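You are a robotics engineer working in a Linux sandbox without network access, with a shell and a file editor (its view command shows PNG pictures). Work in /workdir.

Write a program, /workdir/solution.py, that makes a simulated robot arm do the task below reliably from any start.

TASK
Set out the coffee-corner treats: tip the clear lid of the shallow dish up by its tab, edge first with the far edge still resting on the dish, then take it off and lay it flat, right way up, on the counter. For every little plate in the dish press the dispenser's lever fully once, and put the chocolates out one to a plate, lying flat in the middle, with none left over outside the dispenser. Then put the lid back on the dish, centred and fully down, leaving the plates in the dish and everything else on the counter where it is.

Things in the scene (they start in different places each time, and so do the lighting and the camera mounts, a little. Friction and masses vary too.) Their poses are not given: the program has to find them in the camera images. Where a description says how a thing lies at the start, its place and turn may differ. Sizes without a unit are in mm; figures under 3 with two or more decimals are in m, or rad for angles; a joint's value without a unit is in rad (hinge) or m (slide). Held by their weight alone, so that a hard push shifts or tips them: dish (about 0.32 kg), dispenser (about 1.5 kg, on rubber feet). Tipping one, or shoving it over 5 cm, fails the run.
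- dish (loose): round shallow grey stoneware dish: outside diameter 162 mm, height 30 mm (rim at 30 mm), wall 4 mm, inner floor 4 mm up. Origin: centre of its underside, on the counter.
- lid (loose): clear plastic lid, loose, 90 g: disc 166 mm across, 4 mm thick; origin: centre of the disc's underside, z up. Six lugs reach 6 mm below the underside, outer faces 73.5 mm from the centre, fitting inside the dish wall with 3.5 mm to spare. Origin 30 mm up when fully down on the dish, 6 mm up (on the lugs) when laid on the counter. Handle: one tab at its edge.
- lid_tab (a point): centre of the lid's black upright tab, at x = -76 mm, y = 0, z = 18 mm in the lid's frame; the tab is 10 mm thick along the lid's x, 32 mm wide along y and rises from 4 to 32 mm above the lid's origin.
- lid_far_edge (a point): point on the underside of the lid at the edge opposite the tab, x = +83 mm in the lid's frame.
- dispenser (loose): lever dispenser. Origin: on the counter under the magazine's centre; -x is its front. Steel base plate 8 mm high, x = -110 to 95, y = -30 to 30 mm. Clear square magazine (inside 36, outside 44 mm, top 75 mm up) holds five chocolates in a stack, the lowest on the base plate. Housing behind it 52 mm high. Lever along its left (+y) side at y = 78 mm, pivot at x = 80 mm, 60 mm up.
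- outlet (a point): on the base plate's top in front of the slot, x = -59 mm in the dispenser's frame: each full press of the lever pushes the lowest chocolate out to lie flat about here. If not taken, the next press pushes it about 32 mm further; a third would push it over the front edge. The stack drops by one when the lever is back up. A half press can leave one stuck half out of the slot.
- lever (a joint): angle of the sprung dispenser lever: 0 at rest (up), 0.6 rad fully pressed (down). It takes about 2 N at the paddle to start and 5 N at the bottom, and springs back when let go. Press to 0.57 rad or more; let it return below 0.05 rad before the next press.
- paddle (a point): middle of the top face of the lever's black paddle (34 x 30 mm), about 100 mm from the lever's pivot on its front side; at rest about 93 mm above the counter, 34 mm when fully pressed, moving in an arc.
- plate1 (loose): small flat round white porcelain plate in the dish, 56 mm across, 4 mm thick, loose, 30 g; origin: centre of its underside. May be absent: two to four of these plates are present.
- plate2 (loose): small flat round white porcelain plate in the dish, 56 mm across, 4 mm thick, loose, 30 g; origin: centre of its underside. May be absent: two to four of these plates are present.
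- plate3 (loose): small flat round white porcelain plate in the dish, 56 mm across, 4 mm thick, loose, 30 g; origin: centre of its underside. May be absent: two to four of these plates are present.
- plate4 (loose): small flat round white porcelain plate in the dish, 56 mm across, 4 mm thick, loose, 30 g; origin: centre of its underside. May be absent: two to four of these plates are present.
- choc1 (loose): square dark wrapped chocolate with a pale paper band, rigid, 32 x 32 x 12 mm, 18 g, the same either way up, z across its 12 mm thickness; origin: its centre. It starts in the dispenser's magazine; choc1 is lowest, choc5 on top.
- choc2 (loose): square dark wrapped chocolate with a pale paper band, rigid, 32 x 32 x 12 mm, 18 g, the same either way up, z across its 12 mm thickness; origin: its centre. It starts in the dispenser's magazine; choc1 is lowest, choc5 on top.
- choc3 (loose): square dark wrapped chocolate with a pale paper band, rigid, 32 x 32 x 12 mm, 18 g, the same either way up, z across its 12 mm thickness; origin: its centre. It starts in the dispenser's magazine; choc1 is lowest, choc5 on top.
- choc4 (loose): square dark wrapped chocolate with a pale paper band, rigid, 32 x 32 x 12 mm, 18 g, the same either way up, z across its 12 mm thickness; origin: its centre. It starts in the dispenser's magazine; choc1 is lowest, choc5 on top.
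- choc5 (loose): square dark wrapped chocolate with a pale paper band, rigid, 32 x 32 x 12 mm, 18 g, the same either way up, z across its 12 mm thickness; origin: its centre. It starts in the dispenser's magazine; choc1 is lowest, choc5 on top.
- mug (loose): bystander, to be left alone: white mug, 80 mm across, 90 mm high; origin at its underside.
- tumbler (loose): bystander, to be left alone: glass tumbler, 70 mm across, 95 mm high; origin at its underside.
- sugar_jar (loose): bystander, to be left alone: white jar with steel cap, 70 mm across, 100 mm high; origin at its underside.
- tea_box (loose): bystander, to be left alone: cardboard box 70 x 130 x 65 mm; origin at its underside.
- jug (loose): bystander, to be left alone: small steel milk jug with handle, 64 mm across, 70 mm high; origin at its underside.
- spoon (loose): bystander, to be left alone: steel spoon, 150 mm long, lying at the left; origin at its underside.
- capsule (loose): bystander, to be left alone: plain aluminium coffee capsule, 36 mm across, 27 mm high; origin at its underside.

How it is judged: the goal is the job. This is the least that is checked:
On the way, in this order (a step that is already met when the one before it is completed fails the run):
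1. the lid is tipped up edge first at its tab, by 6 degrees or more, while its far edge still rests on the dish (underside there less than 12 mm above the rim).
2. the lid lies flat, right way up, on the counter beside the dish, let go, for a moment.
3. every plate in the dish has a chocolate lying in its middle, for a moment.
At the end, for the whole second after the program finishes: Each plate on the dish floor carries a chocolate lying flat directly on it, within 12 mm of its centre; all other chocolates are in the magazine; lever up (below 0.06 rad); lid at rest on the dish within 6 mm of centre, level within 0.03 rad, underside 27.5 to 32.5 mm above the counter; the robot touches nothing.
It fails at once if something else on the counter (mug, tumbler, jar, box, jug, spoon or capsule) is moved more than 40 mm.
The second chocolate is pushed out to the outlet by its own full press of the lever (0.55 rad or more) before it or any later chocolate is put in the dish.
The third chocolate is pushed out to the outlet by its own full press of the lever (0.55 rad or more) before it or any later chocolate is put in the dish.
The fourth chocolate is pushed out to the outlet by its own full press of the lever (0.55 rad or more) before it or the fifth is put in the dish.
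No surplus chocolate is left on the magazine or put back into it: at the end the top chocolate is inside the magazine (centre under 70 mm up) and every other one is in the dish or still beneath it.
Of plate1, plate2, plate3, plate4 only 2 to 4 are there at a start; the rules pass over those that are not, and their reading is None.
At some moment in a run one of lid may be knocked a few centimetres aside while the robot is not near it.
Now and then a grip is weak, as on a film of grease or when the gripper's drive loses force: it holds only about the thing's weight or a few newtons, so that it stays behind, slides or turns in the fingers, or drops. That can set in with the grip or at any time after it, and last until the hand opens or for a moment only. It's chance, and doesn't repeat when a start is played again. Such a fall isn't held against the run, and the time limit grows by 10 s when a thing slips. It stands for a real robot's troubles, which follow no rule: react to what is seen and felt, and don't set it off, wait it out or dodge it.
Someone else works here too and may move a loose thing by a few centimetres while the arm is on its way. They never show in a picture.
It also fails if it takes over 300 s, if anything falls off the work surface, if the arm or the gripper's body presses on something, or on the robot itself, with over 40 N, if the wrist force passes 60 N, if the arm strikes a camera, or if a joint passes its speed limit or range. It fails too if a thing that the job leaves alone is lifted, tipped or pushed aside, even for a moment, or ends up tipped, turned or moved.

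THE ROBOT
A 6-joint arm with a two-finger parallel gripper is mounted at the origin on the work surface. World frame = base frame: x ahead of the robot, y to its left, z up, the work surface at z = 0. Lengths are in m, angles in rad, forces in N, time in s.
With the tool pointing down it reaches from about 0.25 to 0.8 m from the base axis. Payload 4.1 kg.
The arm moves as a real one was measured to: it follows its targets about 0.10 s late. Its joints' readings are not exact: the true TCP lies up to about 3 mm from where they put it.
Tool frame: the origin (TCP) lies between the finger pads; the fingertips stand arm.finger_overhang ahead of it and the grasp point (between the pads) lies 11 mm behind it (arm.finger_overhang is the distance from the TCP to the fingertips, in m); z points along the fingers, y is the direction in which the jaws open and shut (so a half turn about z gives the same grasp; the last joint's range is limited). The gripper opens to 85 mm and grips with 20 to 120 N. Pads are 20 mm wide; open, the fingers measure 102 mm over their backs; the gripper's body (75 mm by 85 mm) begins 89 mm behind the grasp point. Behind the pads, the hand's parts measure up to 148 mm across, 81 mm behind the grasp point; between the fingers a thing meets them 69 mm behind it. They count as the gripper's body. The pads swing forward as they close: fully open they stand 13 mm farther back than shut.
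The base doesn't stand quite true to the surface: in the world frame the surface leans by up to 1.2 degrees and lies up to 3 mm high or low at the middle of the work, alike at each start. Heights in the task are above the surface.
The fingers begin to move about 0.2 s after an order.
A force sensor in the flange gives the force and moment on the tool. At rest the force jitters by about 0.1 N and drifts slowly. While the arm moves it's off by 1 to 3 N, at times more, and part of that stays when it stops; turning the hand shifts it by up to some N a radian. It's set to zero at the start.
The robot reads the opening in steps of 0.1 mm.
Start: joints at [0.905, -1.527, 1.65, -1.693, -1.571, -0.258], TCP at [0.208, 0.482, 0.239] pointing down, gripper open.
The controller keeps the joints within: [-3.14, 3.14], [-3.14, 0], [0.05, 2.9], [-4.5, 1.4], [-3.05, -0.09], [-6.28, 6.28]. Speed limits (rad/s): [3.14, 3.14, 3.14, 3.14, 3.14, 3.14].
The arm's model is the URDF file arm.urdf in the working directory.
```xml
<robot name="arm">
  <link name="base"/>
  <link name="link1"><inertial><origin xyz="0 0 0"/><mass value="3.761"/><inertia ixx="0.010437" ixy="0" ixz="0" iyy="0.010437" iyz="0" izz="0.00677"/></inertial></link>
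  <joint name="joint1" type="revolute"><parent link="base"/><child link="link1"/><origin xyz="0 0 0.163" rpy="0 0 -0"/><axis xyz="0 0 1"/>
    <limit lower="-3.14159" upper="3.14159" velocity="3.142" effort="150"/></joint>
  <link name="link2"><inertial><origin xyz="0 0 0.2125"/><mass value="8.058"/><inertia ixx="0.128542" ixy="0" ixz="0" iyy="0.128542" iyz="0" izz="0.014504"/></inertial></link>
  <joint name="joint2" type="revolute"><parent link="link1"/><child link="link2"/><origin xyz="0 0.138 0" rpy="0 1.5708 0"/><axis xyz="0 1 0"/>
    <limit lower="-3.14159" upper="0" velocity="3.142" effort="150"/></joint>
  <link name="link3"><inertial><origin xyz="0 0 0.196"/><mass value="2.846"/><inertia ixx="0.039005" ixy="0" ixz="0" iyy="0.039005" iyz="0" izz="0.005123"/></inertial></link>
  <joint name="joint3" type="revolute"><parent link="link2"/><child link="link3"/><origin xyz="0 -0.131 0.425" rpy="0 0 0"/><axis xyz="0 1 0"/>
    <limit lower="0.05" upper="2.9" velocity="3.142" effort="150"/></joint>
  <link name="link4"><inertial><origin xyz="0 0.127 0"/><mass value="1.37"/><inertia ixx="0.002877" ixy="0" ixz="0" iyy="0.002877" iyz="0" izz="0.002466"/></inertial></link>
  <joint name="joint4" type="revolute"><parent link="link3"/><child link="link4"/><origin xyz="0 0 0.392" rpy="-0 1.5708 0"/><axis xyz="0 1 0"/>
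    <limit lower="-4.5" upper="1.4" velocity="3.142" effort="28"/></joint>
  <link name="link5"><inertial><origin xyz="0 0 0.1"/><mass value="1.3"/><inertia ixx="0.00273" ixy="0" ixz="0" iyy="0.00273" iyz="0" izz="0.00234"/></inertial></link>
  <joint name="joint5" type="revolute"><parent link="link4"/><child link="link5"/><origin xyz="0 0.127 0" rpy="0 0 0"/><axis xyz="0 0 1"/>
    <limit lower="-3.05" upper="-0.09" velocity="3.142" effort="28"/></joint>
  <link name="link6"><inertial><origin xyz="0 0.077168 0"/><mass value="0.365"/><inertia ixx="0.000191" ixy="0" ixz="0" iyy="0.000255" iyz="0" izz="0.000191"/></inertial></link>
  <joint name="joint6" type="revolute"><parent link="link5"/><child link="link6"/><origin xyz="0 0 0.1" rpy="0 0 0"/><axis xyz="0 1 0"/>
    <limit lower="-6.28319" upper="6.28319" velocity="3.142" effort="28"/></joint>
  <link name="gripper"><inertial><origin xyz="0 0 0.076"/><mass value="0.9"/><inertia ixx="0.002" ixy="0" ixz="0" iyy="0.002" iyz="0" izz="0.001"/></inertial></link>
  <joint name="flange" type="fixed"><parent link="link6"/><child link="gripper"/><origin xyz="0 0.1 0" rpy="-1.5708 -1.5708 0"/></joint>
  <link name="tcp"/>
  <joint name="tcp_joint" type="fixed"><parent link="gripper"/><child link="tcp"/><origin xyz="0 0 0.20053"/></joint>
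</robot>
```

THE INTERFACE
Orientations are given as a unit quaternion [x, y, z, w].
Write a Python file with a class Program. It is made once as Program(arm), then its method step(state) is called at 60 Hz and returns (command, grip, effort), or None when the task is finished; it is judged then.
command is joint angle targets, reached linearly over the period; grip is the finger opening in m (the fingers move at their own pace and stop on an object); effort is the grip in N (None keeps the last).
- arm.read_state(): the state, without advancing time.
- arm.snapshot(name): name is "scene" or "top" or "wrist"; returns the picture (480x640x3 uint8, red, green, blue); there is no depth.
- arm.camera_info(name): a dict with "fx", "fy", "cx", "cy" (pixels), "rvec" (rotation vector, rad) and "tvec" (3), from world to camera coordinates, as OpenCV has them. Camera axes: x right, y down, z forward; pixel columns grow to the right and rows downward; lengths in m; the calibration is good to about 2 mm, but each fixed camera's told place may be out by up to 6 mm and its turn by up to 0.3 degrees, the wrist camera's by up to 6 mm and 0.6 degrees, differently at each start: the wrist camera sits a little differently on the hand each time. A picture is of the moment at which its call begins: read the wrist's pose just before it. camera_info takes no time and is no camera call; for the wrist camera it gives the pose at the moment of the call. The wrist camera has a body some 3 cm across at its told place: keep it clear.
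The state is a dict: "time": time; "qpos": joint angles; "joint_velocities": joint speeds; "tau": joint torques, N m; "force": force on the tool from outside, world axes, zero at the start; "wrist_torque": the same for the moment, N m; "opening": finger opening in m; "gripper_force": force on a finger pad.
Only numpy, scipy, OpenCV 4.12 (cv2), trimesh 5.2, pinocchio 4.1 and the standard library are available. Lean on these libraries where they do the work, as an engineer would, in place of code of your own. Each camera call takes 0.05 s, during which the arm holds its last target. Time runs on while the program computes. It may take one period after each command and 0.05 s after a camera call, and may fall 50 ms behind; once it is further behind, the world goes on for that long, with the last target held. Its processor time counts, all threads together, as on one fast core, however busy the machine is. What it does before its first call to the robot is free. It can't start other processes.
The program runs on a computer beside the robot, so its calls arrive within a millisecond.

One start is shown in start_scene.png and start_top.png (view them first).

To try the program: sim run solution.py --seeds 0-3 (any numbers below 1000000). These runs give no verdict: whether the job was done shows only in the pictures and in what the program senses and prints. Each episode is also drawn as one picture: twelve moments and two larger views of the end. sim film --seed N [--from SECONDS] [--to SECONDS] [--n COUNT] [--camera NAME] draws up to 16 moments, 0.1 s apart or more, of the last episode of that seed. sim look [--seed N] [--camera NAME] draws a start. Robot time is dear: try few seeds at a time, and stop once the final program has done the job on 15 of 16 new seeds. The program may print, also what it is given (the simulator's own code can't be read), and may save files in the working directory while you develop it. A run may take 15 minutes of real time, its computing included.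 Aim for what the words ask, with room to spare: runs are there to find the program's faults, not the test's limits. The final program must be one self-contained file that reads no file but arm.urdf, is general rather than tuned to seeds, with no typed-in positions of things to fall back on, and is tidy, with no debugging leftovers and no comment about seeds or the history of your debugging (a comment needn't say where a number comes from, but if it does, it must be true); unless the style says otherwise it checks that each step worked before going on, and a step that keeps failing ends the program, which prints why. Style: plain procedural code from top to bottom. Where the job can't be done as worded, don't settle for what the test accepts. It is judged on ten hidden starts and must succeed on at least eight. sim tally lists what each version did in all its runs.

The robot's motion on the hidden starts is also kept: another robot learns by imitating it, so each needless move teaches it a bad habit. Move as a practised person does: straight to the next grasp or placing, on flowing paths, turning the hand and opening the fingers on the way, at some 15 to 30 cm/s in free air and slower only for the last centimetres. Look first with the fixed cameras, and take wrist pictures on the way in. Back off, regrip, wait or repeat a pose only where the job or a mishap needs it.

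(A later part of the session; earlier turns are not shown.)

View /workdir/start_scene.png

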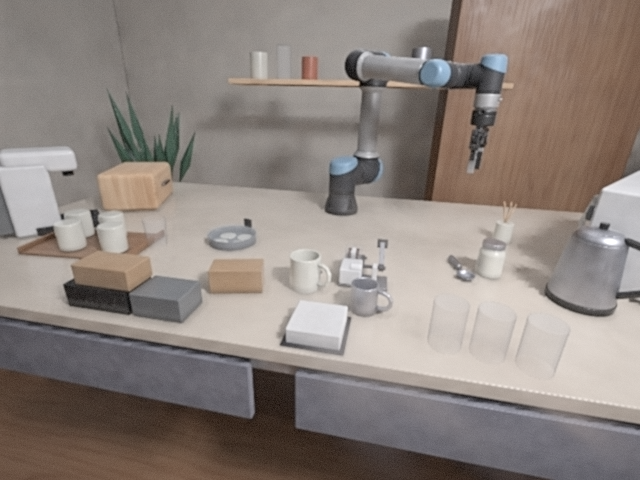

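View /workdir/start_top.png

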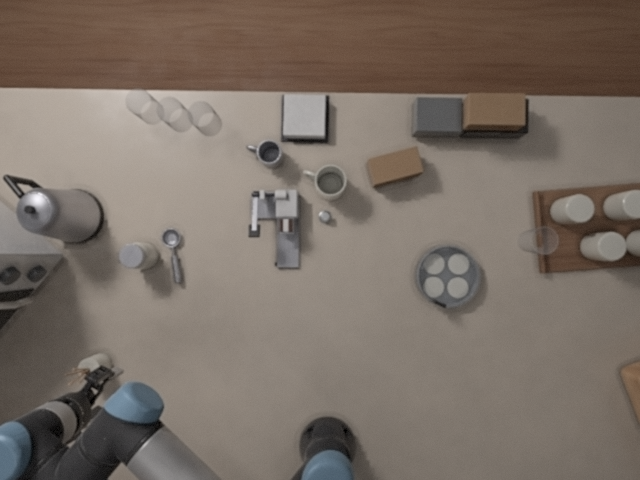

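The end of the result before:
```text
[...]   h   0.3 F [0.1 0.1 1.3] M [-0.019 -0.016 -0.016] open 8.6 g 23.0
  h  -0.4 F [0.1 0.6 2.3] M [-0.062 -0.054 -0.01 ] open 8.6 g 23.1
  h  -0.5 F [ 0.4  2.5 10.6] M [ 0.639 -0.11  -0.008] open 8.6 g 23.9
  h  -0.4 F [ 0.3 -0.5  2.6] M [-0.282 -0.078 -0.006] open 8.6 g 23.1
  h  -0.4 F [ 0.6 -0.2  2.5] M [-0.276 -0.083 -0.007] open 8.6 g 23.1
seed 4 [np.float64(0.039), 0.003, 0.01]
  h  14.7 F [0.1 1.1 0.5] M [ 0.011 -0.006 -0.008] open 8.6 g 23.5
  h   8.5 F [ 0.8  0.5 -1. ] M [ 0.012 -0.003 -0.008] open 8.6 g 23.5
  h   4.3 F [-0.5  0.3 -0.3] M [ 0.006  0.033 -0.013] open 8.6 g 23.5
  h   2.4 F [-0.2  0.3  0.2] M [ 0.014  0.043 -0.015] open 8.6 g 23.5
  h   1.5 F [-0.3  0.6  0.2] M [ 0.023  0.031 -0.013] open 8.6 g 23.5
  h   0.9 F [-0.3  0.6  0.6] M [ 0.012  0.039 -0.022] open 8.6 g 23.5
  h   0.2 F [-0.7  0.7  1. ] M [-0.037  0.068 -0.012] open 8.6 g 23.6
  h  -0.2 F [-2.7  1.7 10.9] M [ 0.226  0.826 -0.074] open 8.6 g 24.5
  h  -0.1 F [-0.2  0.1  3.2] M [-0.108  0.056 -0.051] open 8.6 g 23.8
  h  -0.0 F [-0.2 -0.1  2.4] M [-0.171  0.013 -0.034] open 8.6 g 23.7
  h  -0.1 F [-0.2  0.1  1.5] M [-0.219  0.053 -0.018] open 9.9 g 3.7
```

```bash
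cd /workdir/dev && cat > t15.py <<'E'
from replay import *
np.set_printoptions(precision=1)
def lugs(inner=70.5,half=10,z=(-6,0)): return [so.placed(so.make_pose(yaw=a),so.box_mm((inner,73.5),(-half,half),z)) for a in np.radians(range(30,360,60))]
out=[]
for seed in sys.argv[1:]:
    P=pictures(load(seed));so.set_up_arm(Arm({'state':P[0][0][4]}));p=P[-1][0]
    robot.arm=Arm({'state':p[4],p[1]:p[2:4]});robot.held=None;robot.camera_fix=p[6];vars(scene).update(copy.deepcopy(p[7]));v=so.take_picture('wrist');so.see_lid(v,.03)
    g=so.make_pose(*scene.dish[:2],so.RIM,yaw=scene.lid[5]);r=[]
    for inner,half in ((70.5,10),(70.5,12),(71.5,12),(69.5,12),(70.5,13)):
        q,a=so.fit_edges(v,[(v.light,.02,np.vstack([so.silhouette(v,l,g) for l in lugs(inner,half)]))],g,[.003,.003,0.002,0,0,.04],(8,4,2));r.append(f'{so.relative(g,q)[:3]*1e3} {a:.2f}')
    print(seed,*r,sep=' | ')
    FITS.clear();so.fit_edges(v,[(v.light,.02,np.vstack([so.silhouette(v,l,g) for l in lugs(70.5,12)]))],g,[.003,.003,0.002,0,0,.04],(8,4,2))
    out.append(overlay(p[2],FITS,2)[120:820,520:1240])
save('m.png',mosaic(out[:6],3))
E
python t15.py 10 0 4 5 9 11 2 3 6 7 15
```

View /workdir/pics/m.png

```text
10 | [0.6 1.7 3. ] 0.59 | [1.4 1.3 1.5] 0.60 | [0.6 1.6 2.9] 0.57 | [0.7 1.7 2.9] 0.85 | [1.4 1.1 1.3] 0.61
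0 | [0.3 1.  2.7] 0.60 | [0.8 0.2 1.8] 0.56 | [0.3 0.9 3. ] 0.59 | [0.3 0.9 2.9] 0.88 | [0.7 0.3 1.8] 0.57
4 | [0.5 1.8 2.8] 0.59 | [0.6 1.7 2.5] 0.61 | [0.4 1.7 2.7] 0.60 | [0.6 1.7 2.7] 0.79 | [0.7 1.6 2.2] 0.57
5 | [1.7 2.5 4.5] 0.52 | [1.7 2.5 4.5] 0.54 | [2.2 1.4 2.8] 0.48 | [1.  3.4 6. ] 0.62 | [1.6 2.5 4.3] 0.49
9 | [1.4 2.4 5.4] 0.56 | [1.7 2.4 5.3] 0.52 | [ 2.1 -0.1  4.4] 0.60 | [1.2 2.9 7.6] 0.69 | [1.7 1.9 5.4] 0.37
11 | [2.7 2.6 4.8] 0.40 | [2.6 2.5 5.1] 0.40 | [3.  0.2 0.7] 0.44 | [1.7 2.6 7.2] 0.56 | [2.5 2.4 5.2] 0.39
2 | [0.5 1.2 3.1] 0.59 | [1.5 0.6 1.5] 0.51 | [0.5 1.2 3.3] 0.55 | [0.7 1.1 3.1] 0.88 | [1.5 0.5 1.4] 0.50
3 | [-0.   0.9  2.6] 0.64 | [0.5 0.  1.3] 0.66 | [ 0.6 -1.   1.2] 0.33 | [0.1 1.  3.2] 0.90 | [0.5 0.1 1.3] 0.60
6 | [0.2 1.2 2.3] 0.66 | [0.7 0.7 1.7] 0.56 | [ 0.8 -0.4  0.5] 0.37 | [0.4 1.5 2.6] 0.81 | [0.7 0.7 1.6] 0.51
7 | [0.6 1.6 3.6] 0.63 | [1.6 0.5 2.1] 0.56 | [0.5 1.5 3.6] 0.53 | [0.7 1.5 3.7] 0.81 | [1.5 0.4 2.1] 0.50
15 | [0.5 0.4 3.4] 0.65 | [0.6 0.3 3. ] 0.66 | [ 2.1 -0.9  1.1] 0.65 | [0.4 0.9 3.4] 0.83 | [0.7 0.3 2.6] 0.65
```

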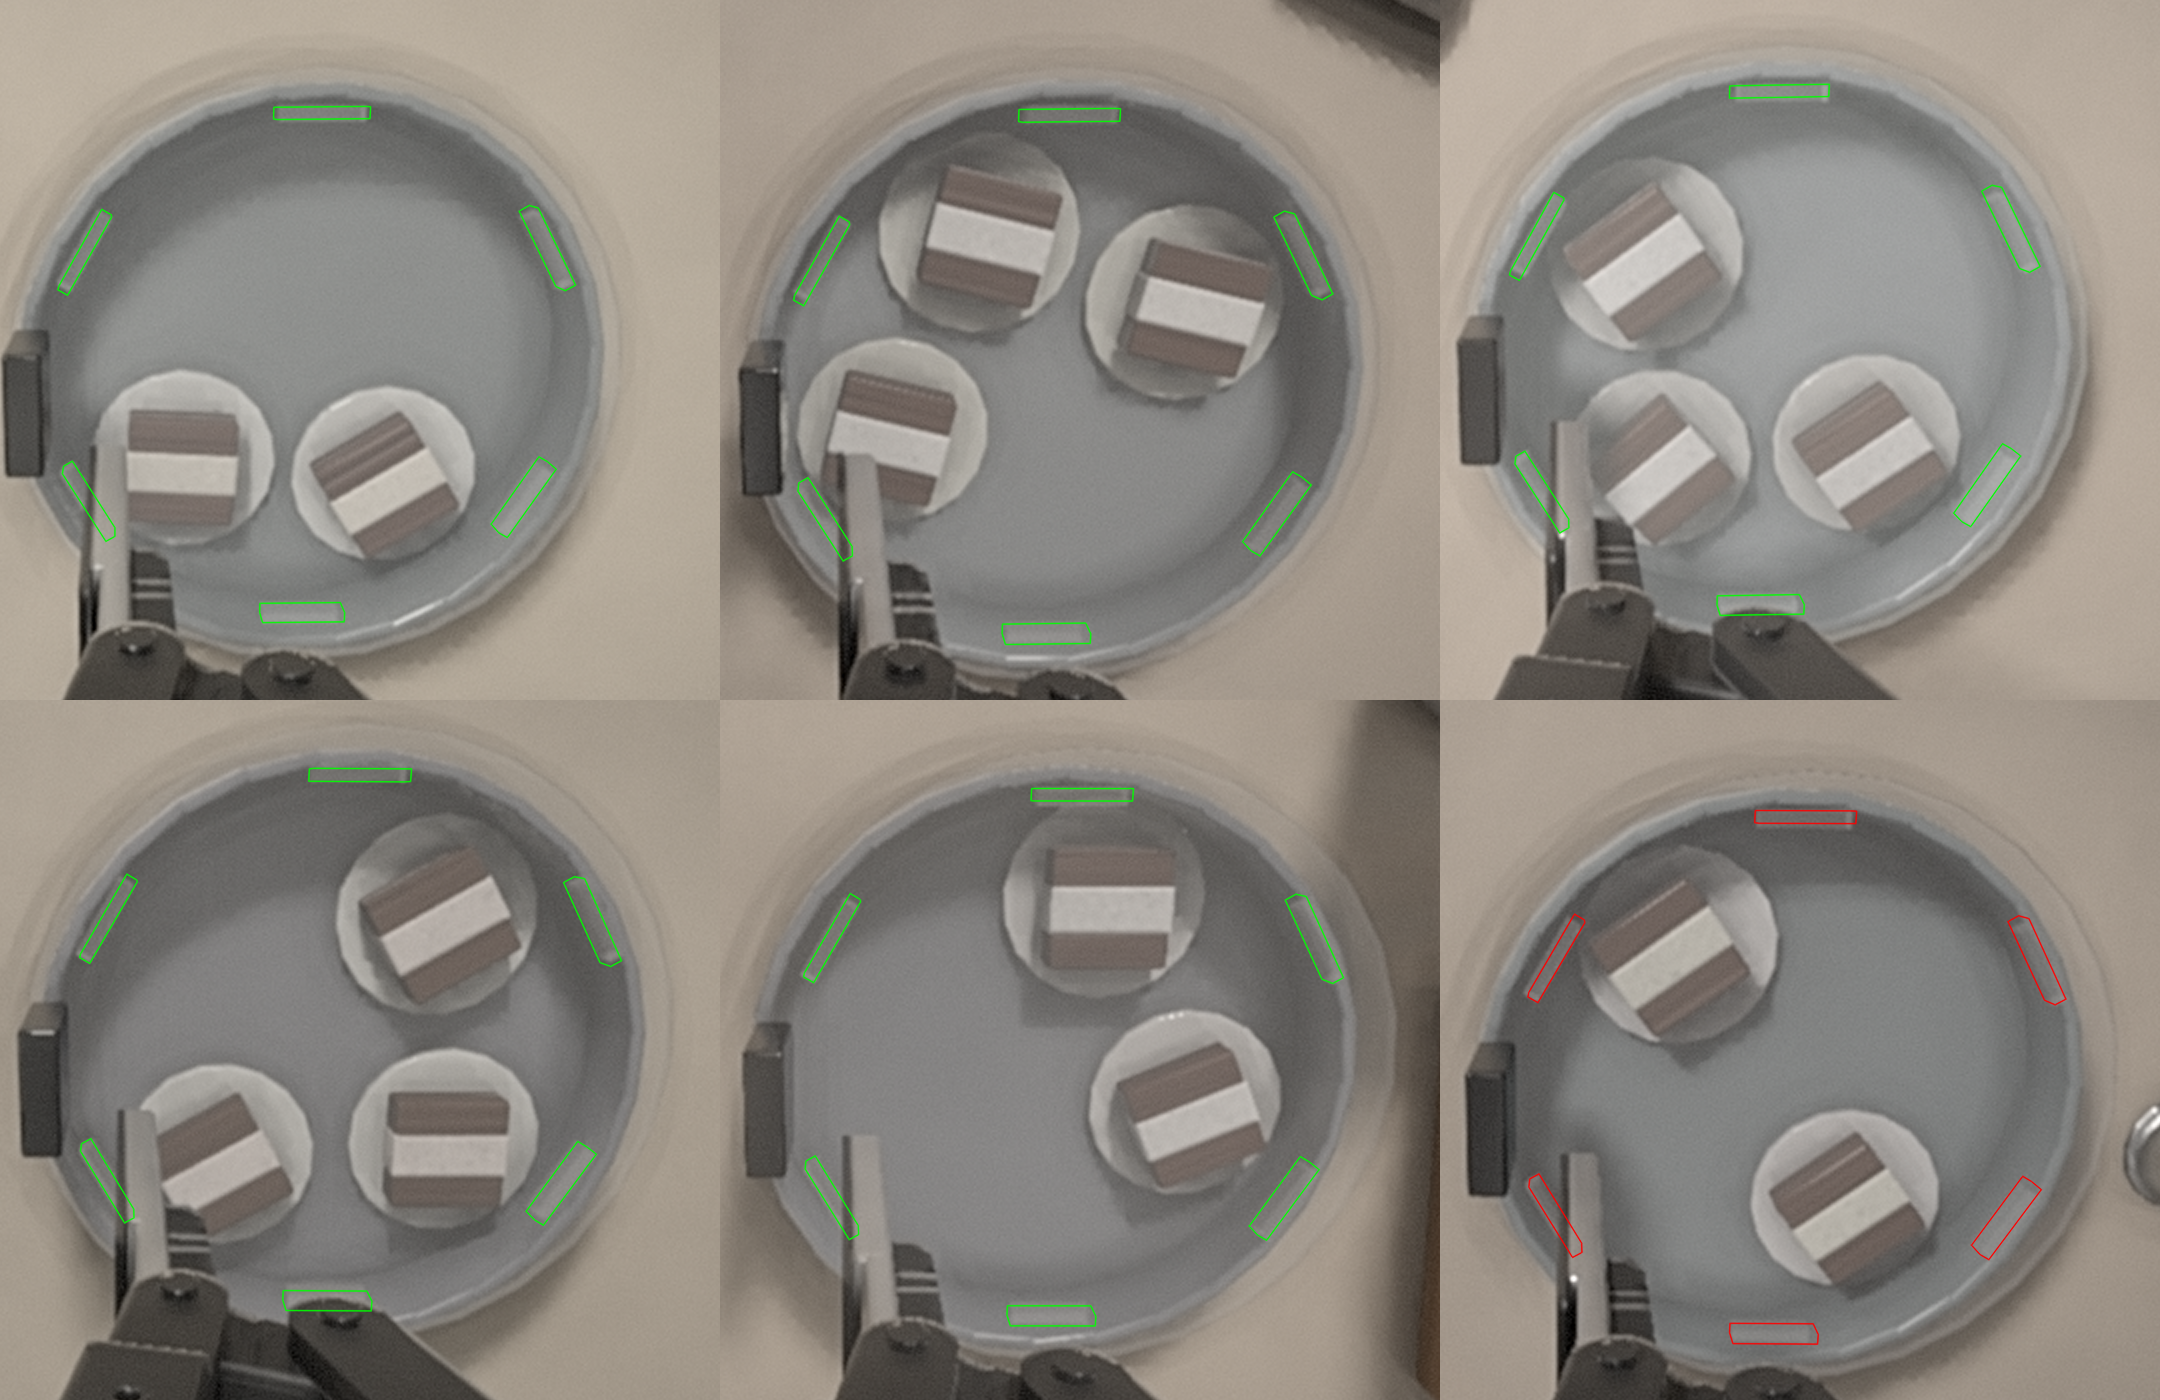

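```bash
cd /workdir/dev && cat > t15.py <<'E'
from replay import *
np.set_printoptions(precision=1)
def lugs(inner=70.5,half=10,z=(-6,0)): return [so.placed(so.make_pose(yaw=a),so.box_mm((inner,73.5),(-half,half),z)) for a in np.radians(range(30,360,60))]
out=[]
for seed in sys.argv[1:]:
    P=pictures(load(seed));so.set_up_arm(Arm({'state':P[0][0][4]}));p=P[-1][0]
    robot.arm=Arm({'state':p[4],p[1]:p[2:4]});robot.held=None;robot.camera_fix=p[6];vars(scene).update(copy.deepcopy(p[7]));v=so.take_picture('wrist');so.see_lid(v,.03)
    g=so.make_pose(*scene.dish[:2],so.RIM,yaw=scene.lid[5]);r=[]
    d0=g-so.make_pose(z=so.RIM)
    for sz in (.0003,.003):
      d,a=so.fit_edges(v,[(v.cool,.012,so.silhouette(v,so.DISH_RIM,d0))],d0,[.003,.003,sz,0,0,0],(4,2));r.append(f'dish {so.relative(d0,d)[:3]*1e3} {a:.2f}')
    for inner,half,z in ((69.5,11,(-6,4)),(69.5,11,(-6,2)),(69.5,11,(-6,0)),(69.5,11,(0,4)),(70,11,(-6,4))):
        q,a=so.fit_edges(v,[(v.light,.02,np.vstack([so.silhouette(v,l,g) for l in lugs(inner,half,z)]))],g,[.003,.003,0.003,0,0,.04],(8,4,2));r.append(f'{so.relative(g,q)[:3]*1e3} {a:.2f}')
    print(seed,*r,sep=' | ')
E
python t15.py 10 0 4 2 3 6 7 15 5 9 11
```

```text
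10 | dish [ 0.1 -0.   0.3] 0.82 | dish [-0.3 -0.   1.4] 0.82 | [ 0.6  1.6 -0.7] 0.78 | [0.6 1.6 1.4] 0.85 | [0.6 1.7 3.2] 0.95 | [ 0.6  1.7 -0.8] 0.84 | [ 0.8  1.4 -1. ] 0.82
0 | dish [ 0.5 -0.4 -0.1] 0.86 | dish [ 0.5 -0.4 -0.1] 0.87 | [ 0.3  0.9 -1. ] 0.76 | [0.3 0.9 1.3] 0.88 | [0.3 0.9 3. ] 0.97 | [ 0.3  0.9 -1.2] 0.86 | [ 0.5  0.6 -1.2] 0.81
4 | dish [ 0.8 -0.1  0.2] 0.88 | dish [ 0.6 -0.2  0.8] 0.87 | [ 0.5  1.6 -1.1] 0.78 | [0.5 1.6 1. ] 0.85 | [0.5 1.7 2.9] 0.89 | [ 0.5  1.7 -1.1] 0.83 | [ 0.6  1.4 -1.2] 0.80
2 | dish [ 0.  -0.7  0.4] 0.67 | dish [-0.9 -0.6  2.6] 0.83 | [ 0.6  1.  -0.7] 0.77 | [0.6 1.  1.5] 0.87 | [0.6 1.1 3.4] 0.99 | [ 0.6  1.1 -0.8] 0.83 | [ 0.7  0.8 -0.7] 0.80
3 | dish [-0.9 -0.4  0.4] 0.78 | dish [-1.7 -0.5  2.3] 0.86 | [ 0.1  1.  -0.5] 0.76 | [0.1 1.  1.8] 0.90 | [0.  1.  3.4] 1.00 | [-0.   1.1 -1.4] 0.97 | [ 0.2  0.7 -0.7] 0.83
6 | dish [ 0.6 -0.5  0.3] 0.83 | dish [ 0.4 -0.5  0.8] 0.85 | [0.4 1.6 2.5] 0.65 | [0.3 1.4 1.1] 0.78 | [0.3 1.5 2.8] 0.93 | [ 0.2  1.5 -1.4] 0.83 | [0.6 1.3 0.3] 0.72
7 | dish [0.5 0.  0.4] 0.76 | dish [ 0.1 -0.1  2.2] 0.83 | [0.7 1.5 0. ] 0.77 | [0.7 1.5 2.1] 0.84 | [0.6 1.5 3.9] 0.91 | [ 0.6  1.5 -0.1] 0.84 | [ 0.8  1.2 -0.2] 0.79
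15 | dish [-0.3 -0.8  0.3] 0.82 | dish [-0.7 -0.9  1.2] 0.79 | [ 0.5  0.9 -0.2] 0.75 | [0.5 0.9 2.1] 0.94 | [0.5 0.9 3.4] 0.96 | [ 0.4  0.8 -0.5] 0.83 | [ 0.6  0.7 -0.3] 0.81
5 | dish [ 0.9 -0.4  0.2] 0.81 | dish [ 0.2 -0.4  2. ] 0.80 | [0.9 3.4 2.8] 0.58 | [1.  3.4 5.3] 0.68 | [1.  3.4 6.2] 0.69 | [1.  3.5 2.3] 0.67 | [1.2 3.1 4. ] 0.63
9 | dish [-1.8  0.4  0.7] 0.84 | dish [-2.1  0.4  1.8] 0.88 | [0.9 2.7 7.2] 0.66 | [1.  2.8 7.3] 0.77 | [1.1 2.8 7.8] 0.79 | [0.8 2.6 3.9] 0.75 | [1.4 2.8 6. ] 0.71
11 | dish [-0.1  0.4  0.5] 0.58 | dish [-0.9  0.3  3.4] 0.77 | [1.1 2.6 8.4] 0.71 | [1.2 2.6 8.2] 0.67 | [1.4 2.6 8.1] 0.68 | [1.5 2.6 2.2] 0.69 | [1.5 2.5 7.2] 0.70
```

```bash
cd /workdir/dev && cat > t16.py <<'E'
from replay import *
np.set_printoptions(precision=2)
LUGS=[so.placed(so.make_pose(yaw=a),so.box_mm((69.5,73.5),(-11,11),(-6,0))) for a in np.radians(range(30,360,60))]
EDGE=so.drum_mm(83,(0,4),48)
L={s:pictures(load(s)) for s in (10,0,4,2,3,6,7,15)}
for gap,dz,dx in ((43.1,0,0),(42.8,0,0),(42.5,0,0),(43.1,2.5,0)):
    so.PAD_EDGES=np.vstack([so.lines_mm((8,gap,16.5+dz),(-10,gap,16.5+dz),(-10,gap,66+dz)),so.lines_mm((-10,-gap,66+dz),(-10,-gap,16.5+dz),(8,-gap,16.5+dz))])
    C=[]
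    for s in S:
        so.set_up_arm(Arm(s));so.calibrate_wrist_camera();C.append(np.r_[FITS[-1][3][0]*1e3,FITS[-1][3][1]])
    print(gap,dz,'cam',np.mean(C,0),np.std(C,0))
    A=[]
    for seed,P in L.items():
        p=P[0][0];so.set_up_arm(Arm({'state':p[4],'wrist':p[2:4]}));so.calibrate_wrist_camera();fix=robot.camera_fix
        p=P[-1][0]
        robot.arm=Arm({'state':p[4],p[1]:p[2:4]});robot.held=None;vars(scene).update(copy.deepcopy(p[7]));v=so.take_picture('wrist');so.see_lid(v,.03)
        g=so.make_pose(*scene.dish[:2],so.RIM,yaw=scene.lid[5]);d0=g-so.make_pose(z=so.RIM)
        d,a=so.fit_edges(v,[(v.cool,.012,so.silhouette(v,so.DISH_RIM,d0))],d0,[.003,.003,.003,0,0,0],(4,2))
        q,a=so.fit_edges(v,[(v.light,.02,np.vstack([so.silhouette(v,l,g) for l in LUGS]))],g,[.003,.003,0.003,0,0,.04],(8,4,2))
        row=[*so.relative(d0,d)[:3],*so.relative(g,q)[:3],*so.relative(g,scene.lid)[:2]]
        p=[p for p,f in P if p[5] and p[5]['width']<.02 and p[1]=='wrist' and so.apart(so.hand_frame(p[4])[:3,3],p[7]['dish'])>.12][0]
        robot.arm=Arm({'state':p[4],p[1]:p[2:4]});v=so.take_picture('wrist');g=so.pose_of(v.hand@so.frame(p[5]['in_hand']))
        q,a=so.fit_edges(v,[(cv2.GaussianBlur(v.cool,(0,0),1.),.003,so.silhouette(v,EDGE,g))],g,[.003]*3+[0]*3,(8,4,2))
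        A.append(row+[*so.relative(g,q)[:3]])
    print('   dish xyz, lugs xyz, tab xy, held xyz\n  ',np.median(A,0)*1e3,'\n  ',np.std(A,0)*1e3)
E
python t16.py
```

```text
43.1 0 cam [-0.4   0.92  0.34 -0.47  0.27  0.36  0.99] [2.15 2.31 2.63 0.78 2.42 2.29 0.01]
   dish xyz, lugs xyz, tab xy, held xyz
   [-0.12 -0.45  1.33  0.45  1.31  3.26  0.37  0.74  0.4   0.63  1.21] 
   [0.77 0.26 0.87 0.2  0.32 0.33 0.19 0.58 0.31 2.36 1.01]
42.8 0 cam [-0.26  0.64 -0.98 -0.48  0.24  0.35  0.99] [2.14 2.3  2.62 0.81 2.4  2.29 0.01]
   dish xyz, lugs xyz, tab xy, held xyz
   [-0.34 -1.06  0.2   0.29  0.72  2.03  0.35  0.58  0.24  0.03 -0.04] 
   [0.78 0.26 0.87 0.18 0.33 0.32 0.19 0.6  0.3  2.36 1.03]
42.5 0 cam [-0.12  0.36 -2.3  -0.5   0.24  0.33  0.99] [2.12 2.29 2.59 0.84 2.44 2.32 0.01]
   dish xyz, lugs xyz, tab xy, held xyz
   [-0.48 -1.65 -1.13  0.13  0.13  0.81  0.31  0.37  0.09 -0.57 -1.26] 
   [0.77 0.26 0.87 0.18 0.32 0.32 0.19 0.53 0.3  2.35 0.99]
43.1 2.5 cam [-0.4   0.3   2.76 -0.45  0.27  0.37  0.99] [2.15 2.32 2.63 0.8  2.42 2.28 0.01]
   dish xyz, lugs xyz, tab xy, held xyz
   [-0.09 -0.45  3.8   0.46  1.29  5.71  0.15 -0.1   0.43  0.64  3.67] 
   [0.75 0.27 0.85 0.2  0.32 0.32 0.2  0.56 0.32 2.36 1.03]
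```

```bash
cd /workdir/dev && cat > e1.py <<'E'
from ed import *
rep('''PAD_EDGES = np.vstack([lines_mm((8, 43.1, 16.5), (-10, 43.1, 16.5), (-10, 43.1, 66)),
                       lines_mm((-10, -43.1, 66), (-10, -43.1, 16.5), (8, -43.1, 16.5))])''',
'''PAD_EDGES = np.vstack([lines_mm((8, 42.8, 16.5), (-10, 42.8, 16.5), (-10, 42.8, 66)),
                       lines_mm((-10, -42.8, 66), (-10, -42.8, 16.5), (8, -42.8, 16.5))])''')
rep('''PLATE = drum_mm''','''LID_FROM_TAB = drum_mm(83, (0, 4), 48) - [TAB_X, 0, 0]
LUGS = [placed(make_pose(yaw=turn), box_mm((69.5, 73.5), (-11, 11), (-4, 2)))      # as they look in pictures
        for turn in np.radians(range(30, 360, 60))]
PLATE = drum_mm''')
rep('''def floor_under(point):''','''def see_held_lid(view):
    """Find by the lid's faintly tinted edge, where it is not over the dish, how it really sits in the fingers."""
    hand = pose_of(view.hand, robot.goal[5])
    view = hiding(view, [placed(scene.dish, DISH)])
    guess = compose(compose(hand, robot.held.in_hand), make_pose(x=TAB_X, z=-robot.held.slid))
    outlines = [(cv2.GaussianBlur(view.cool, (0, 0), 1), 0.003, silhouette(view, LID_FROM_TAB, guess))]
    tab, agreement = fit_edges(view, outlines, guess, [0.001, 0.0001, 0.003, 0, 0, 0.05], (16, 8, 4, 2))
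    if agreement > 0.6:
        robot.held.in_hand[[0, 1, 5]] = relative(hand, compose(tab, make_pose(x=-TAB_X)))[[0, 1, 5]]


def lid_is_seated(view):
    """A lug caught on the rim shows as the ring of lugs lying both off centre and too high."""
    if not see_lid(view, 0.03):
        return False
    seat = scene.dish + make_pose(z=RIM, yaw=scene.lid[5])
    outlines = [(view.light, 0.02, np.vstack([silhouette(view, lug, seat) for lug in LUGS]))]
    lid, agreement = fit_edges(view, outlines, seat, [0.003, 0.003, 0.003, 0, 0, 0.04])
    return agreement > 0.6 and apart(lid, seat) + lid[2] - RIM < 0.004


def floor_under(point):''')
rep('''guess, [0.005, 0.005, 0.0003, 0, 0, 0], reaches)''','''guess, [0.005, 0.005, 0.0003, 0, 0, 0], reaches)''')
between('def set_lid_down(','def open_dish','''def set_lid_down(place, onto_dish):
    """Carry the lid to place(), lower it until it rests and let go."""
    def aim():
        return hand_for(make_pose(*place()[:3], yaw=robot.goal[5] + robot.held.in_hand[5]))

    def see(view):
        check_slide(view)
        found = not onto_dish or see_dish(view)
        see_held_lid(view)
        return found

    def slack():
        return TAB_TOP - TAB_GRIP_Z if robot.held.loosened else robot.held.slid + LUG

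    yield from rise_to(max(robot.goal[2] + 0.01, RIM + LUG + TAB_GRIP_Z + HEADROOM))
    if not (yield from approach(aim, see, above=0.04)):
        raise Failure("the lid's place is not to be seen")
    if onto_dish:       # the lugs have little play: line them up once more from close above the rim
        yield from lower_to(aim()[2] + slack() + 0.01, CAREFUL, early=0.1)
        see((yield from glance()))
        steer(aim())
    yield from touch_down(aim()[2], 0.002, 0.01, slack())
    scene.lid = resting_lid(compose(robot.goal, robot.held.in_hand))
    yield from release(0.035)
    yield from rise_to(robot.goal[2] + 0.06)


''')
rep('''        turn = make_pose(z=RIM, yaw=scene.lid[5])
        try:
            too_high = yield from set_lid_down(lambda: scene.dish + turn, onto_dish=True)
            yield from arrive()
            if see_lid(take_picture("wrist"), 0.03) and apart(scene.lid, scene.dish) < 0.0045 and too_high < 0.004:
''','''        try:
            yield from set_lid_down(lambda: scene.dish + make_pose(z=RIM), onto_dish=True)
            yield from arrive()
            if lid_is_seated(take_picture("wrist")):
''')
rep('TRIES = 4','TRIES = 6')
rep('range(TRIES + 2)','range(TRIES)')
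done()
E
python e1.py; cat > t17.py <<'E'
from replay import *
np.set_printoptions(precision=1)
for seed in sys.argv[1:]:
    P=pictures(load(seed));p=P[0][0];so.set_up_arm(Arm({'state':p[4],'wrist':p[2:4]}));so.calibrate_wrist_camera();print('seed',seed)
    for n,(p,f) in enumerate(P):
        if p[1]!='wrist' or p[4]['time']<.5: continue
        robot.arm=Arm({'state':p[4],p[1]:p[2:4]});vars(scene).update(copy.deepcopy(p[7]));robot.held=None;robot.goal=so.pose_of(so.hand_frame(p[4]))
        if p[5] and p[5]['width']<.02:
            robot.held=so.SimpleNamespace(**copy.deepcopy(p[5]));robot.held.solid=so.TAB;v=so.take_picture('wrist');b=robot.held.in_hand.copy()
            lid=so.compose(robot.goal,b);loc=lambda x:so.relative(so.make_pose(*p[7]['dish'][:2],yaw=lid[5]),x)[:3]*1e3
            so.check_slide(v);m=''
            if so.apart(lid,scene.dish)<.08: FITS.clear();r=so.see_dish(v);m=f'dish {r} {loc(scene.dish)} '+str([round(float(x[3][1]),2) for x in FITS])
            t=time.process_time();so.see_held_lid(v);t=time.process_time()-t
            print(f"  {p[4]['time']:.2f} at {loc(lid)} slid {robot.held.slid*1e3:.1f} held {so.relative(b,robot.held.in_hand)[:2]*1e3} dz {(FITS[-1][3][0]-FITS[-1][2])[2]*1e3:.1f} {FITS[-1][3][1]:.2f} {t:.3f}",m)
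        elif n==len(P)-1 or any(g[3]=='lid_is_seated' for g in f):
            r=so.lid_is_seated(so.take_picture('wrist'));print('  end',r,so.relative(FITS[-1][2],FITS[-1][3][0])[:3]*1e3,round(FITS[-1][3][1],2))
E
python t17.py 0 2 3 4 5 6 7 9 10 11 15
```

```text
seed 0
  3.55 at [ 4.2 -0.  49. ] slid 0.0 held [0. 0.] dz -1.9 0.26 0.019 dish True [ 1.3 -0.8  0. ] [0.86]
  5.00 at [-144.8 -151.2   67.9] slid 0.0 held [ 0.5 -0.1] dz -0.4 0.96 0.020 
  39.58 at [-25.3 -26.8  60.1] slid 0.0 held [0. 0.] dz -0.2 0.00 0.018 dish True [ 0.9 -1.1  0. ] [0.94]
  end True [ 0.2  0.3 -0.1] 0.97
seed 2
  3.18 at [ 4.1 -0.5 49. ] slid 0.0 held [0. 0.] dz -6.5 0.00 0.020 dish True [ 1.3 -1.6  0. ] [0.96]
  4.62 at [-137.3 -152.    67.8] slid 0.0 held [ 0.4 -0.9] dz -0.3 0.93 0.020 
  52.35 at [-23.9 -26.9  60.1] slid 0.0 held [0. 0.] dz -0.3 0.00 0.020 dish True [2.  1.2 0. ] [0.82]
  end True [0.4 0.5 0.1] 0.99
seed 3
  5.53 at [ 2.1  3.3 49. ] slid 0.0 held [0. 0.] dz -4.6 0.40 0.017 dish True [ 0.5 -0.5  0. ] [0.84]
  6.95 at [-137.3  150.5   68. ] slid 0.0 held [ 0.4 -5.2] dz -1.4 0.92 0.016 
  50.18 at [-29.3  22.5  60.1] slid 0.0 held [0.2 0.7] dz -0.9 0.96 0.017 dish True [ 0.8 -0.5  0. ] [0.89]
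  end True [-0.1  0.4  0.3] 1.0
seed 4
  2.85 at [ 0.6 -0.3 30.2] slid 0.0 held [0. 0.] dz -6.3 0.00 0.021 dish True [ 0.  -1.2  0. ] [0.8]
  3.67 at [ 3.1 -1.6 46.7] slid 0.0 held [0. 0.] dz 1.4 0.31 0.022 dish True [ 0.7 -1.4  0. ] [0.98]
  5.00 at [   0.8 -201.4   72.9] slid 0.0 held [-0.   0.9] dz 0.0 1.00 0.023 
  40.20 at [   1.2 -217.9    6.1] slid 0.0 held [0.  1.3] dz 1.2 0.99 0.022 
  41.37 at [  0.4 -48.   60.1] slid 0.0 held [0. 0.] dz 0.2 0.25 0.021 dish True [0.7 1.3 0. ] [0.98]
  end True [ 0.3  1.1 -0.3] 0.9
seed 5
  4.18 at [ 2.  -1.  30.1] slid 0.0 held [0. 0.] dz -1.9 0.00 0.022 dish True [ 0.5 -0.7  0. ] [0.9]
  5.00 at [ 4.5 -1.7 46.7] slid 0.0 held [0. 0.] dz -8.1 0.25 0.022 dish True [ 1.9 -1.1  0. ] [0.94]
  6.40 at [-195.1   72.6   72. ] slid 0.0 held [0.4 0.6] dz -1.1 0.94 0.021 
  40.50 at [-156.4  108.4    6.1] slid 0.0 held [ 0.4 -0.5] dz 0.2 0.97 0.023 
  41.57 at [-39.9  27.6  60. ] slid 0.0 held [0.4 0.4] dz -1.1 0.96 0.021 dish True [ 1.3 -0.1  0. ] [0.83]
  44.15 at [-3.3  0.6 30.1] slid 0.0 held [0. 0.] dz 2.9 0.00 0.023 dish True [ 0.6 -1.   0. ] [0.8, 0.99, 0.8, 0.8]
  44.28 at [-3.3  0.4 30.2] slid 0.0 held [0. 0.] dz 2.5 0.00 0.021 dish True [ 0.6 -1.   0. ] [0.79, 0.99, 0.8, 0.78]
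  end False [0.8 3.  3.1] 0.7
seed 6
  3.05 at [ 0.2 -1.5 30.2] slid 0.0 held [0. 0.] dz 2.1 0.00 0.018 dish True [-0.6 -1.   0. ] [0.8]
  3.87 at [ 2.7 -2.6 46.6] slid 0.0 held [0. 0.] dz 0.3 0.31 0.018 dish True [ 0.3 -1.4  0. ] [0.95]
  5.22 at [  -9.1 -207.3   73.6] slid 0.0 held [-0.2  0.2] dz 0.5 0.95 0.018 
  37.25 at [ -26.1 -194.     6.1] slid 0.0 held [-0.1 -0.1] dz 1.6 0.92 0.019 
  38.35 at [ -5.9 -45.3  60.1] slid 0.0 held [0. 0.] dz 0.5 0.00 0.017 dish True [1.8 0.6 0. ] [0.98]
  end True [ 0.2  0.9 -0.3] 0.93
seed 7
  4.20 at [ 1.  -1.8 30.2] slid 0.0 held [0. 0.] dz -5.8 0.00 0.018 dish True [-0.1 -0.4  0. ] [0.8]
  5.02 at [ 3.5 -2.4 46.7] slid 0.0 held [0. 0.] dz 2.0 0.22 0.018 dish True [ 0.9 -0.7  0. ] [0.91]
  6.37 at [-196.1   14.9   73.8] slid 0.0 held [-0.1  1. ] dz 0.8 0.97 0.018 
  45.40 at [-269.5    4.7    6.2] slid 2.5 held [0.  1.8] dz 4.2 0.92 0.018 
  46.77 at [-44.5   0.9  60.1] slid 0.0 held [0.1 1.1] dz -0.8 0.74 0.022 dish True [0.3 0.3 0. ] [0.86]
  47.28 at [  0.4 -37.7  97.8] slid 0.0 held [0. 0.] dz 1.2 0.32 0.021 dish True [-0.5 -0.9  0. ] [0.98]
  47.63 at [  0.6 -24.6  95.9] slid 0.0 held [0. 0.] dz 1.1 0.38 0.021 dish True [ 0.2 -0.6  0. ] [0.99]
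  end True [0.5 0.9 0.7] 0.91
seed 9
  4.05 at [-0.2 -1.7 30.2] slid 0.0 held [0. 0.] dz -1.0 0.00 0.018 dish True [-0.3 -1.6  0. ] [0.76, 0.86, 0.75, 0.76]
  4.87 at [ 2.3 -2.3 46.6] slid 0.0 held [0. 0.] dz -2.9 0.00 0.019 dish True [-0.4 -1.2  0. ] [0.92]
  7.83 at [-150.7   84.2    6.1] slid 0.0 held [ 0.8 -8.9] dz -0.4 0.91 0.019 
  8.37 at [-162.9   87.3   48.3] slid 0.0 held [ 0.6 -9.2] dz -0.9 0.88 0.019 
  32.00 at [-196.8   79.9    6.2] slid 0.0 held [0.5 0.5] dz 1.1 0.89 0.017 
  33.15 at [-44.2  17.8  60.1] slid 0.0 held [0.5 1.2] dz -0.3 0.90 0.017 dish True [2.2 1.4 0. ] [0.87]
  end False [0.9 2.2 4.7] 0.79
seed 10
  2.97 at [ 1.3  0.5 30.1] slid 0.0 held [0. 0.] dz -6.0 0.23 0.018 dish True [-0.2 -0.5  0. ] [0.84]
  3.78 at [ 3.8 -0.3 46.7] slid 0.0 held [0. 0.] dz 1.3 0.25 0.018 dish True [ 1.2 -0.7  0. ] [0.98]
  5.17 at [ -59.3 -203.9   73.5] slid 0.0 held [0.1 0.6] dz -0.1 0.92 0.018 
  33.55 at [ -64.1 -220.5    6.2] slid 0.0 held [0.1 0.5] dz 1.1 0.97 0.017 
  34.77 at [-12.8 -44.7  60.1] slid 5.2 held [0. 0.] dz -1.1 0.54 0.019 dish True [2.4 0.8 0. ] [0.99]
  end True [ 0.4  1.1 -0. ] 0.95
seed 11
  3.93 at [-0.1 -1.7 30.2] slid 0.0 held [0. 0.] dz -5.7 0.00 0.019 dish True [-0.1 -2.5  0. ] [0.64, 0.9, 0.63, 0.63]
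  4.75 at [ 2.5 -3.2 46.7] slid 0.0 held [0. 0.] dz -3.6 0.00 0.019 dish True [ 0.2 -2.4  0. ] [0.99]
  7.33 at [ 4.7 -1.3 30.1] slid 0.0 held [0. 0.] dz -9.6 0.00 0.019 dish True [-0.1 -2.2  0. ] [0.76, 0.93, 0.77, 0.76]
  8.15 at [ 7.3 -5.7 46.7] slid 0.0 held [0. 0.] dz -13.7 0.00 0.019 dish True [ 0.2 -2.2  0. ] [0.98]
  9.87 at [ 7.8 -0.3 30.1] slid 0.0 held [0. 0.] dz 7.3 0.00 0.018 dish True [-1.  -0.8  0. ] [0.78, 0.95, 0.8, 0.78]
  10.68 at [10.5 -3.3 46.8] slid 0.0 held [0. 0.] dz -4.2 0.00 0.019 dish True [-0.8 -0.8  0. ] [0.98]
  12.27 at [   6.  -215.9   85.5] slid 0.0 held [0.6 0.5] dz -1.5 0.90 0.018 
  37.72 at [ -24.5 -214.1    6.1] slid 0.0 held [ 0.2 -3.6] dz 1.8 0.97 0.020 
  38.90 at [ -5.  -45.6  70.1] slid 0.0 held [0. 0.] dz 0.4 0.00 0.017 dish False [-0.  0.  0.] [0.6, 0.61, 0.61, 0.61]
  41.67 at [ 0.1  1.1 30.2] slid 0.0 held [0. 0.] dz -5.7 0.00 0.020 dish True [-0.5 -1.   0. ] [0.66, 0.92, 0.75, 0.66]
  41.82 at [ 0.1  0.6 30.5] slid 0.0 held [0. 0.] dz -5.5 0.16 0.017 dish True [-0.5 -1.   0. ] [0.61, 0.93, 0.73, 0.61]
  end False [1.3 2.  5.2] 0.68
seed 15
  5.63 at [ 1.9  1.6 30.2] slid 0.0 held [0. 0.] dz -6.0 0.22 0.017 dish True [ 0.4 -0.   0. ] [0.94]
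  6.45 at [ 4.4  0.7 46.7] slid 5.0 held [0. 0.] dz -6.7 0.17 0.019 dish True [ 1.3 -0.   0. ] [0.9]
  8.15 at [ 0.8 -0.4 30.2] slid 0.0 held [0. 0.] dz 0.0 0.00 0.017 dish True [-1.1 -0.5  0. ] [0.96]
  8.97 at [ 3.3 -0.9 46.6] slid 0.0 held [0. 0.] dz -2.1 0.26 0.018 dish True [ 0.1 -0.9  0. ] [0.94]
  10.80 at [ 1.2  0.6 30.2] slid 0.0 held [0. 0.] dz 0.0 0.00 0.019 dish True [-0.5 -0.2  0. ] [0.97]
  11.62 at [ 3.8  0.  46.6] slid 0.0 held [0. 0.] dz -6.8 0.30 0.018 dish True [ 0.6 -0.4  0. ] [0.94]
  15.10 at [ -9.8 -19.8  33.1] slid 0.0 held [0. 0.] dz -10.0 0.00 0.017 dish True [-0.3 -1.8  0. ] [0.96]
  16.12 at [-118.4 -158.4   51.2] slid 0.0 held [ 0.6 -4.8] dz 2.5 0.92 0.017 
  42.68 at [-202.1 -214.6    6.1] slid 0.0 held [ 0.4 -0.7] dz 0.6 0.92 0.018 
  44.13 at [-31.9 -34.2  70.1] slid 0.0 held [0. 0.] dz -0.2 0.00 0.018 dish False [0. 0. 0.] [0.59, 0.41, 0.59, 0.47]
  end True [0.3 0.3 0.3] 0.96
```

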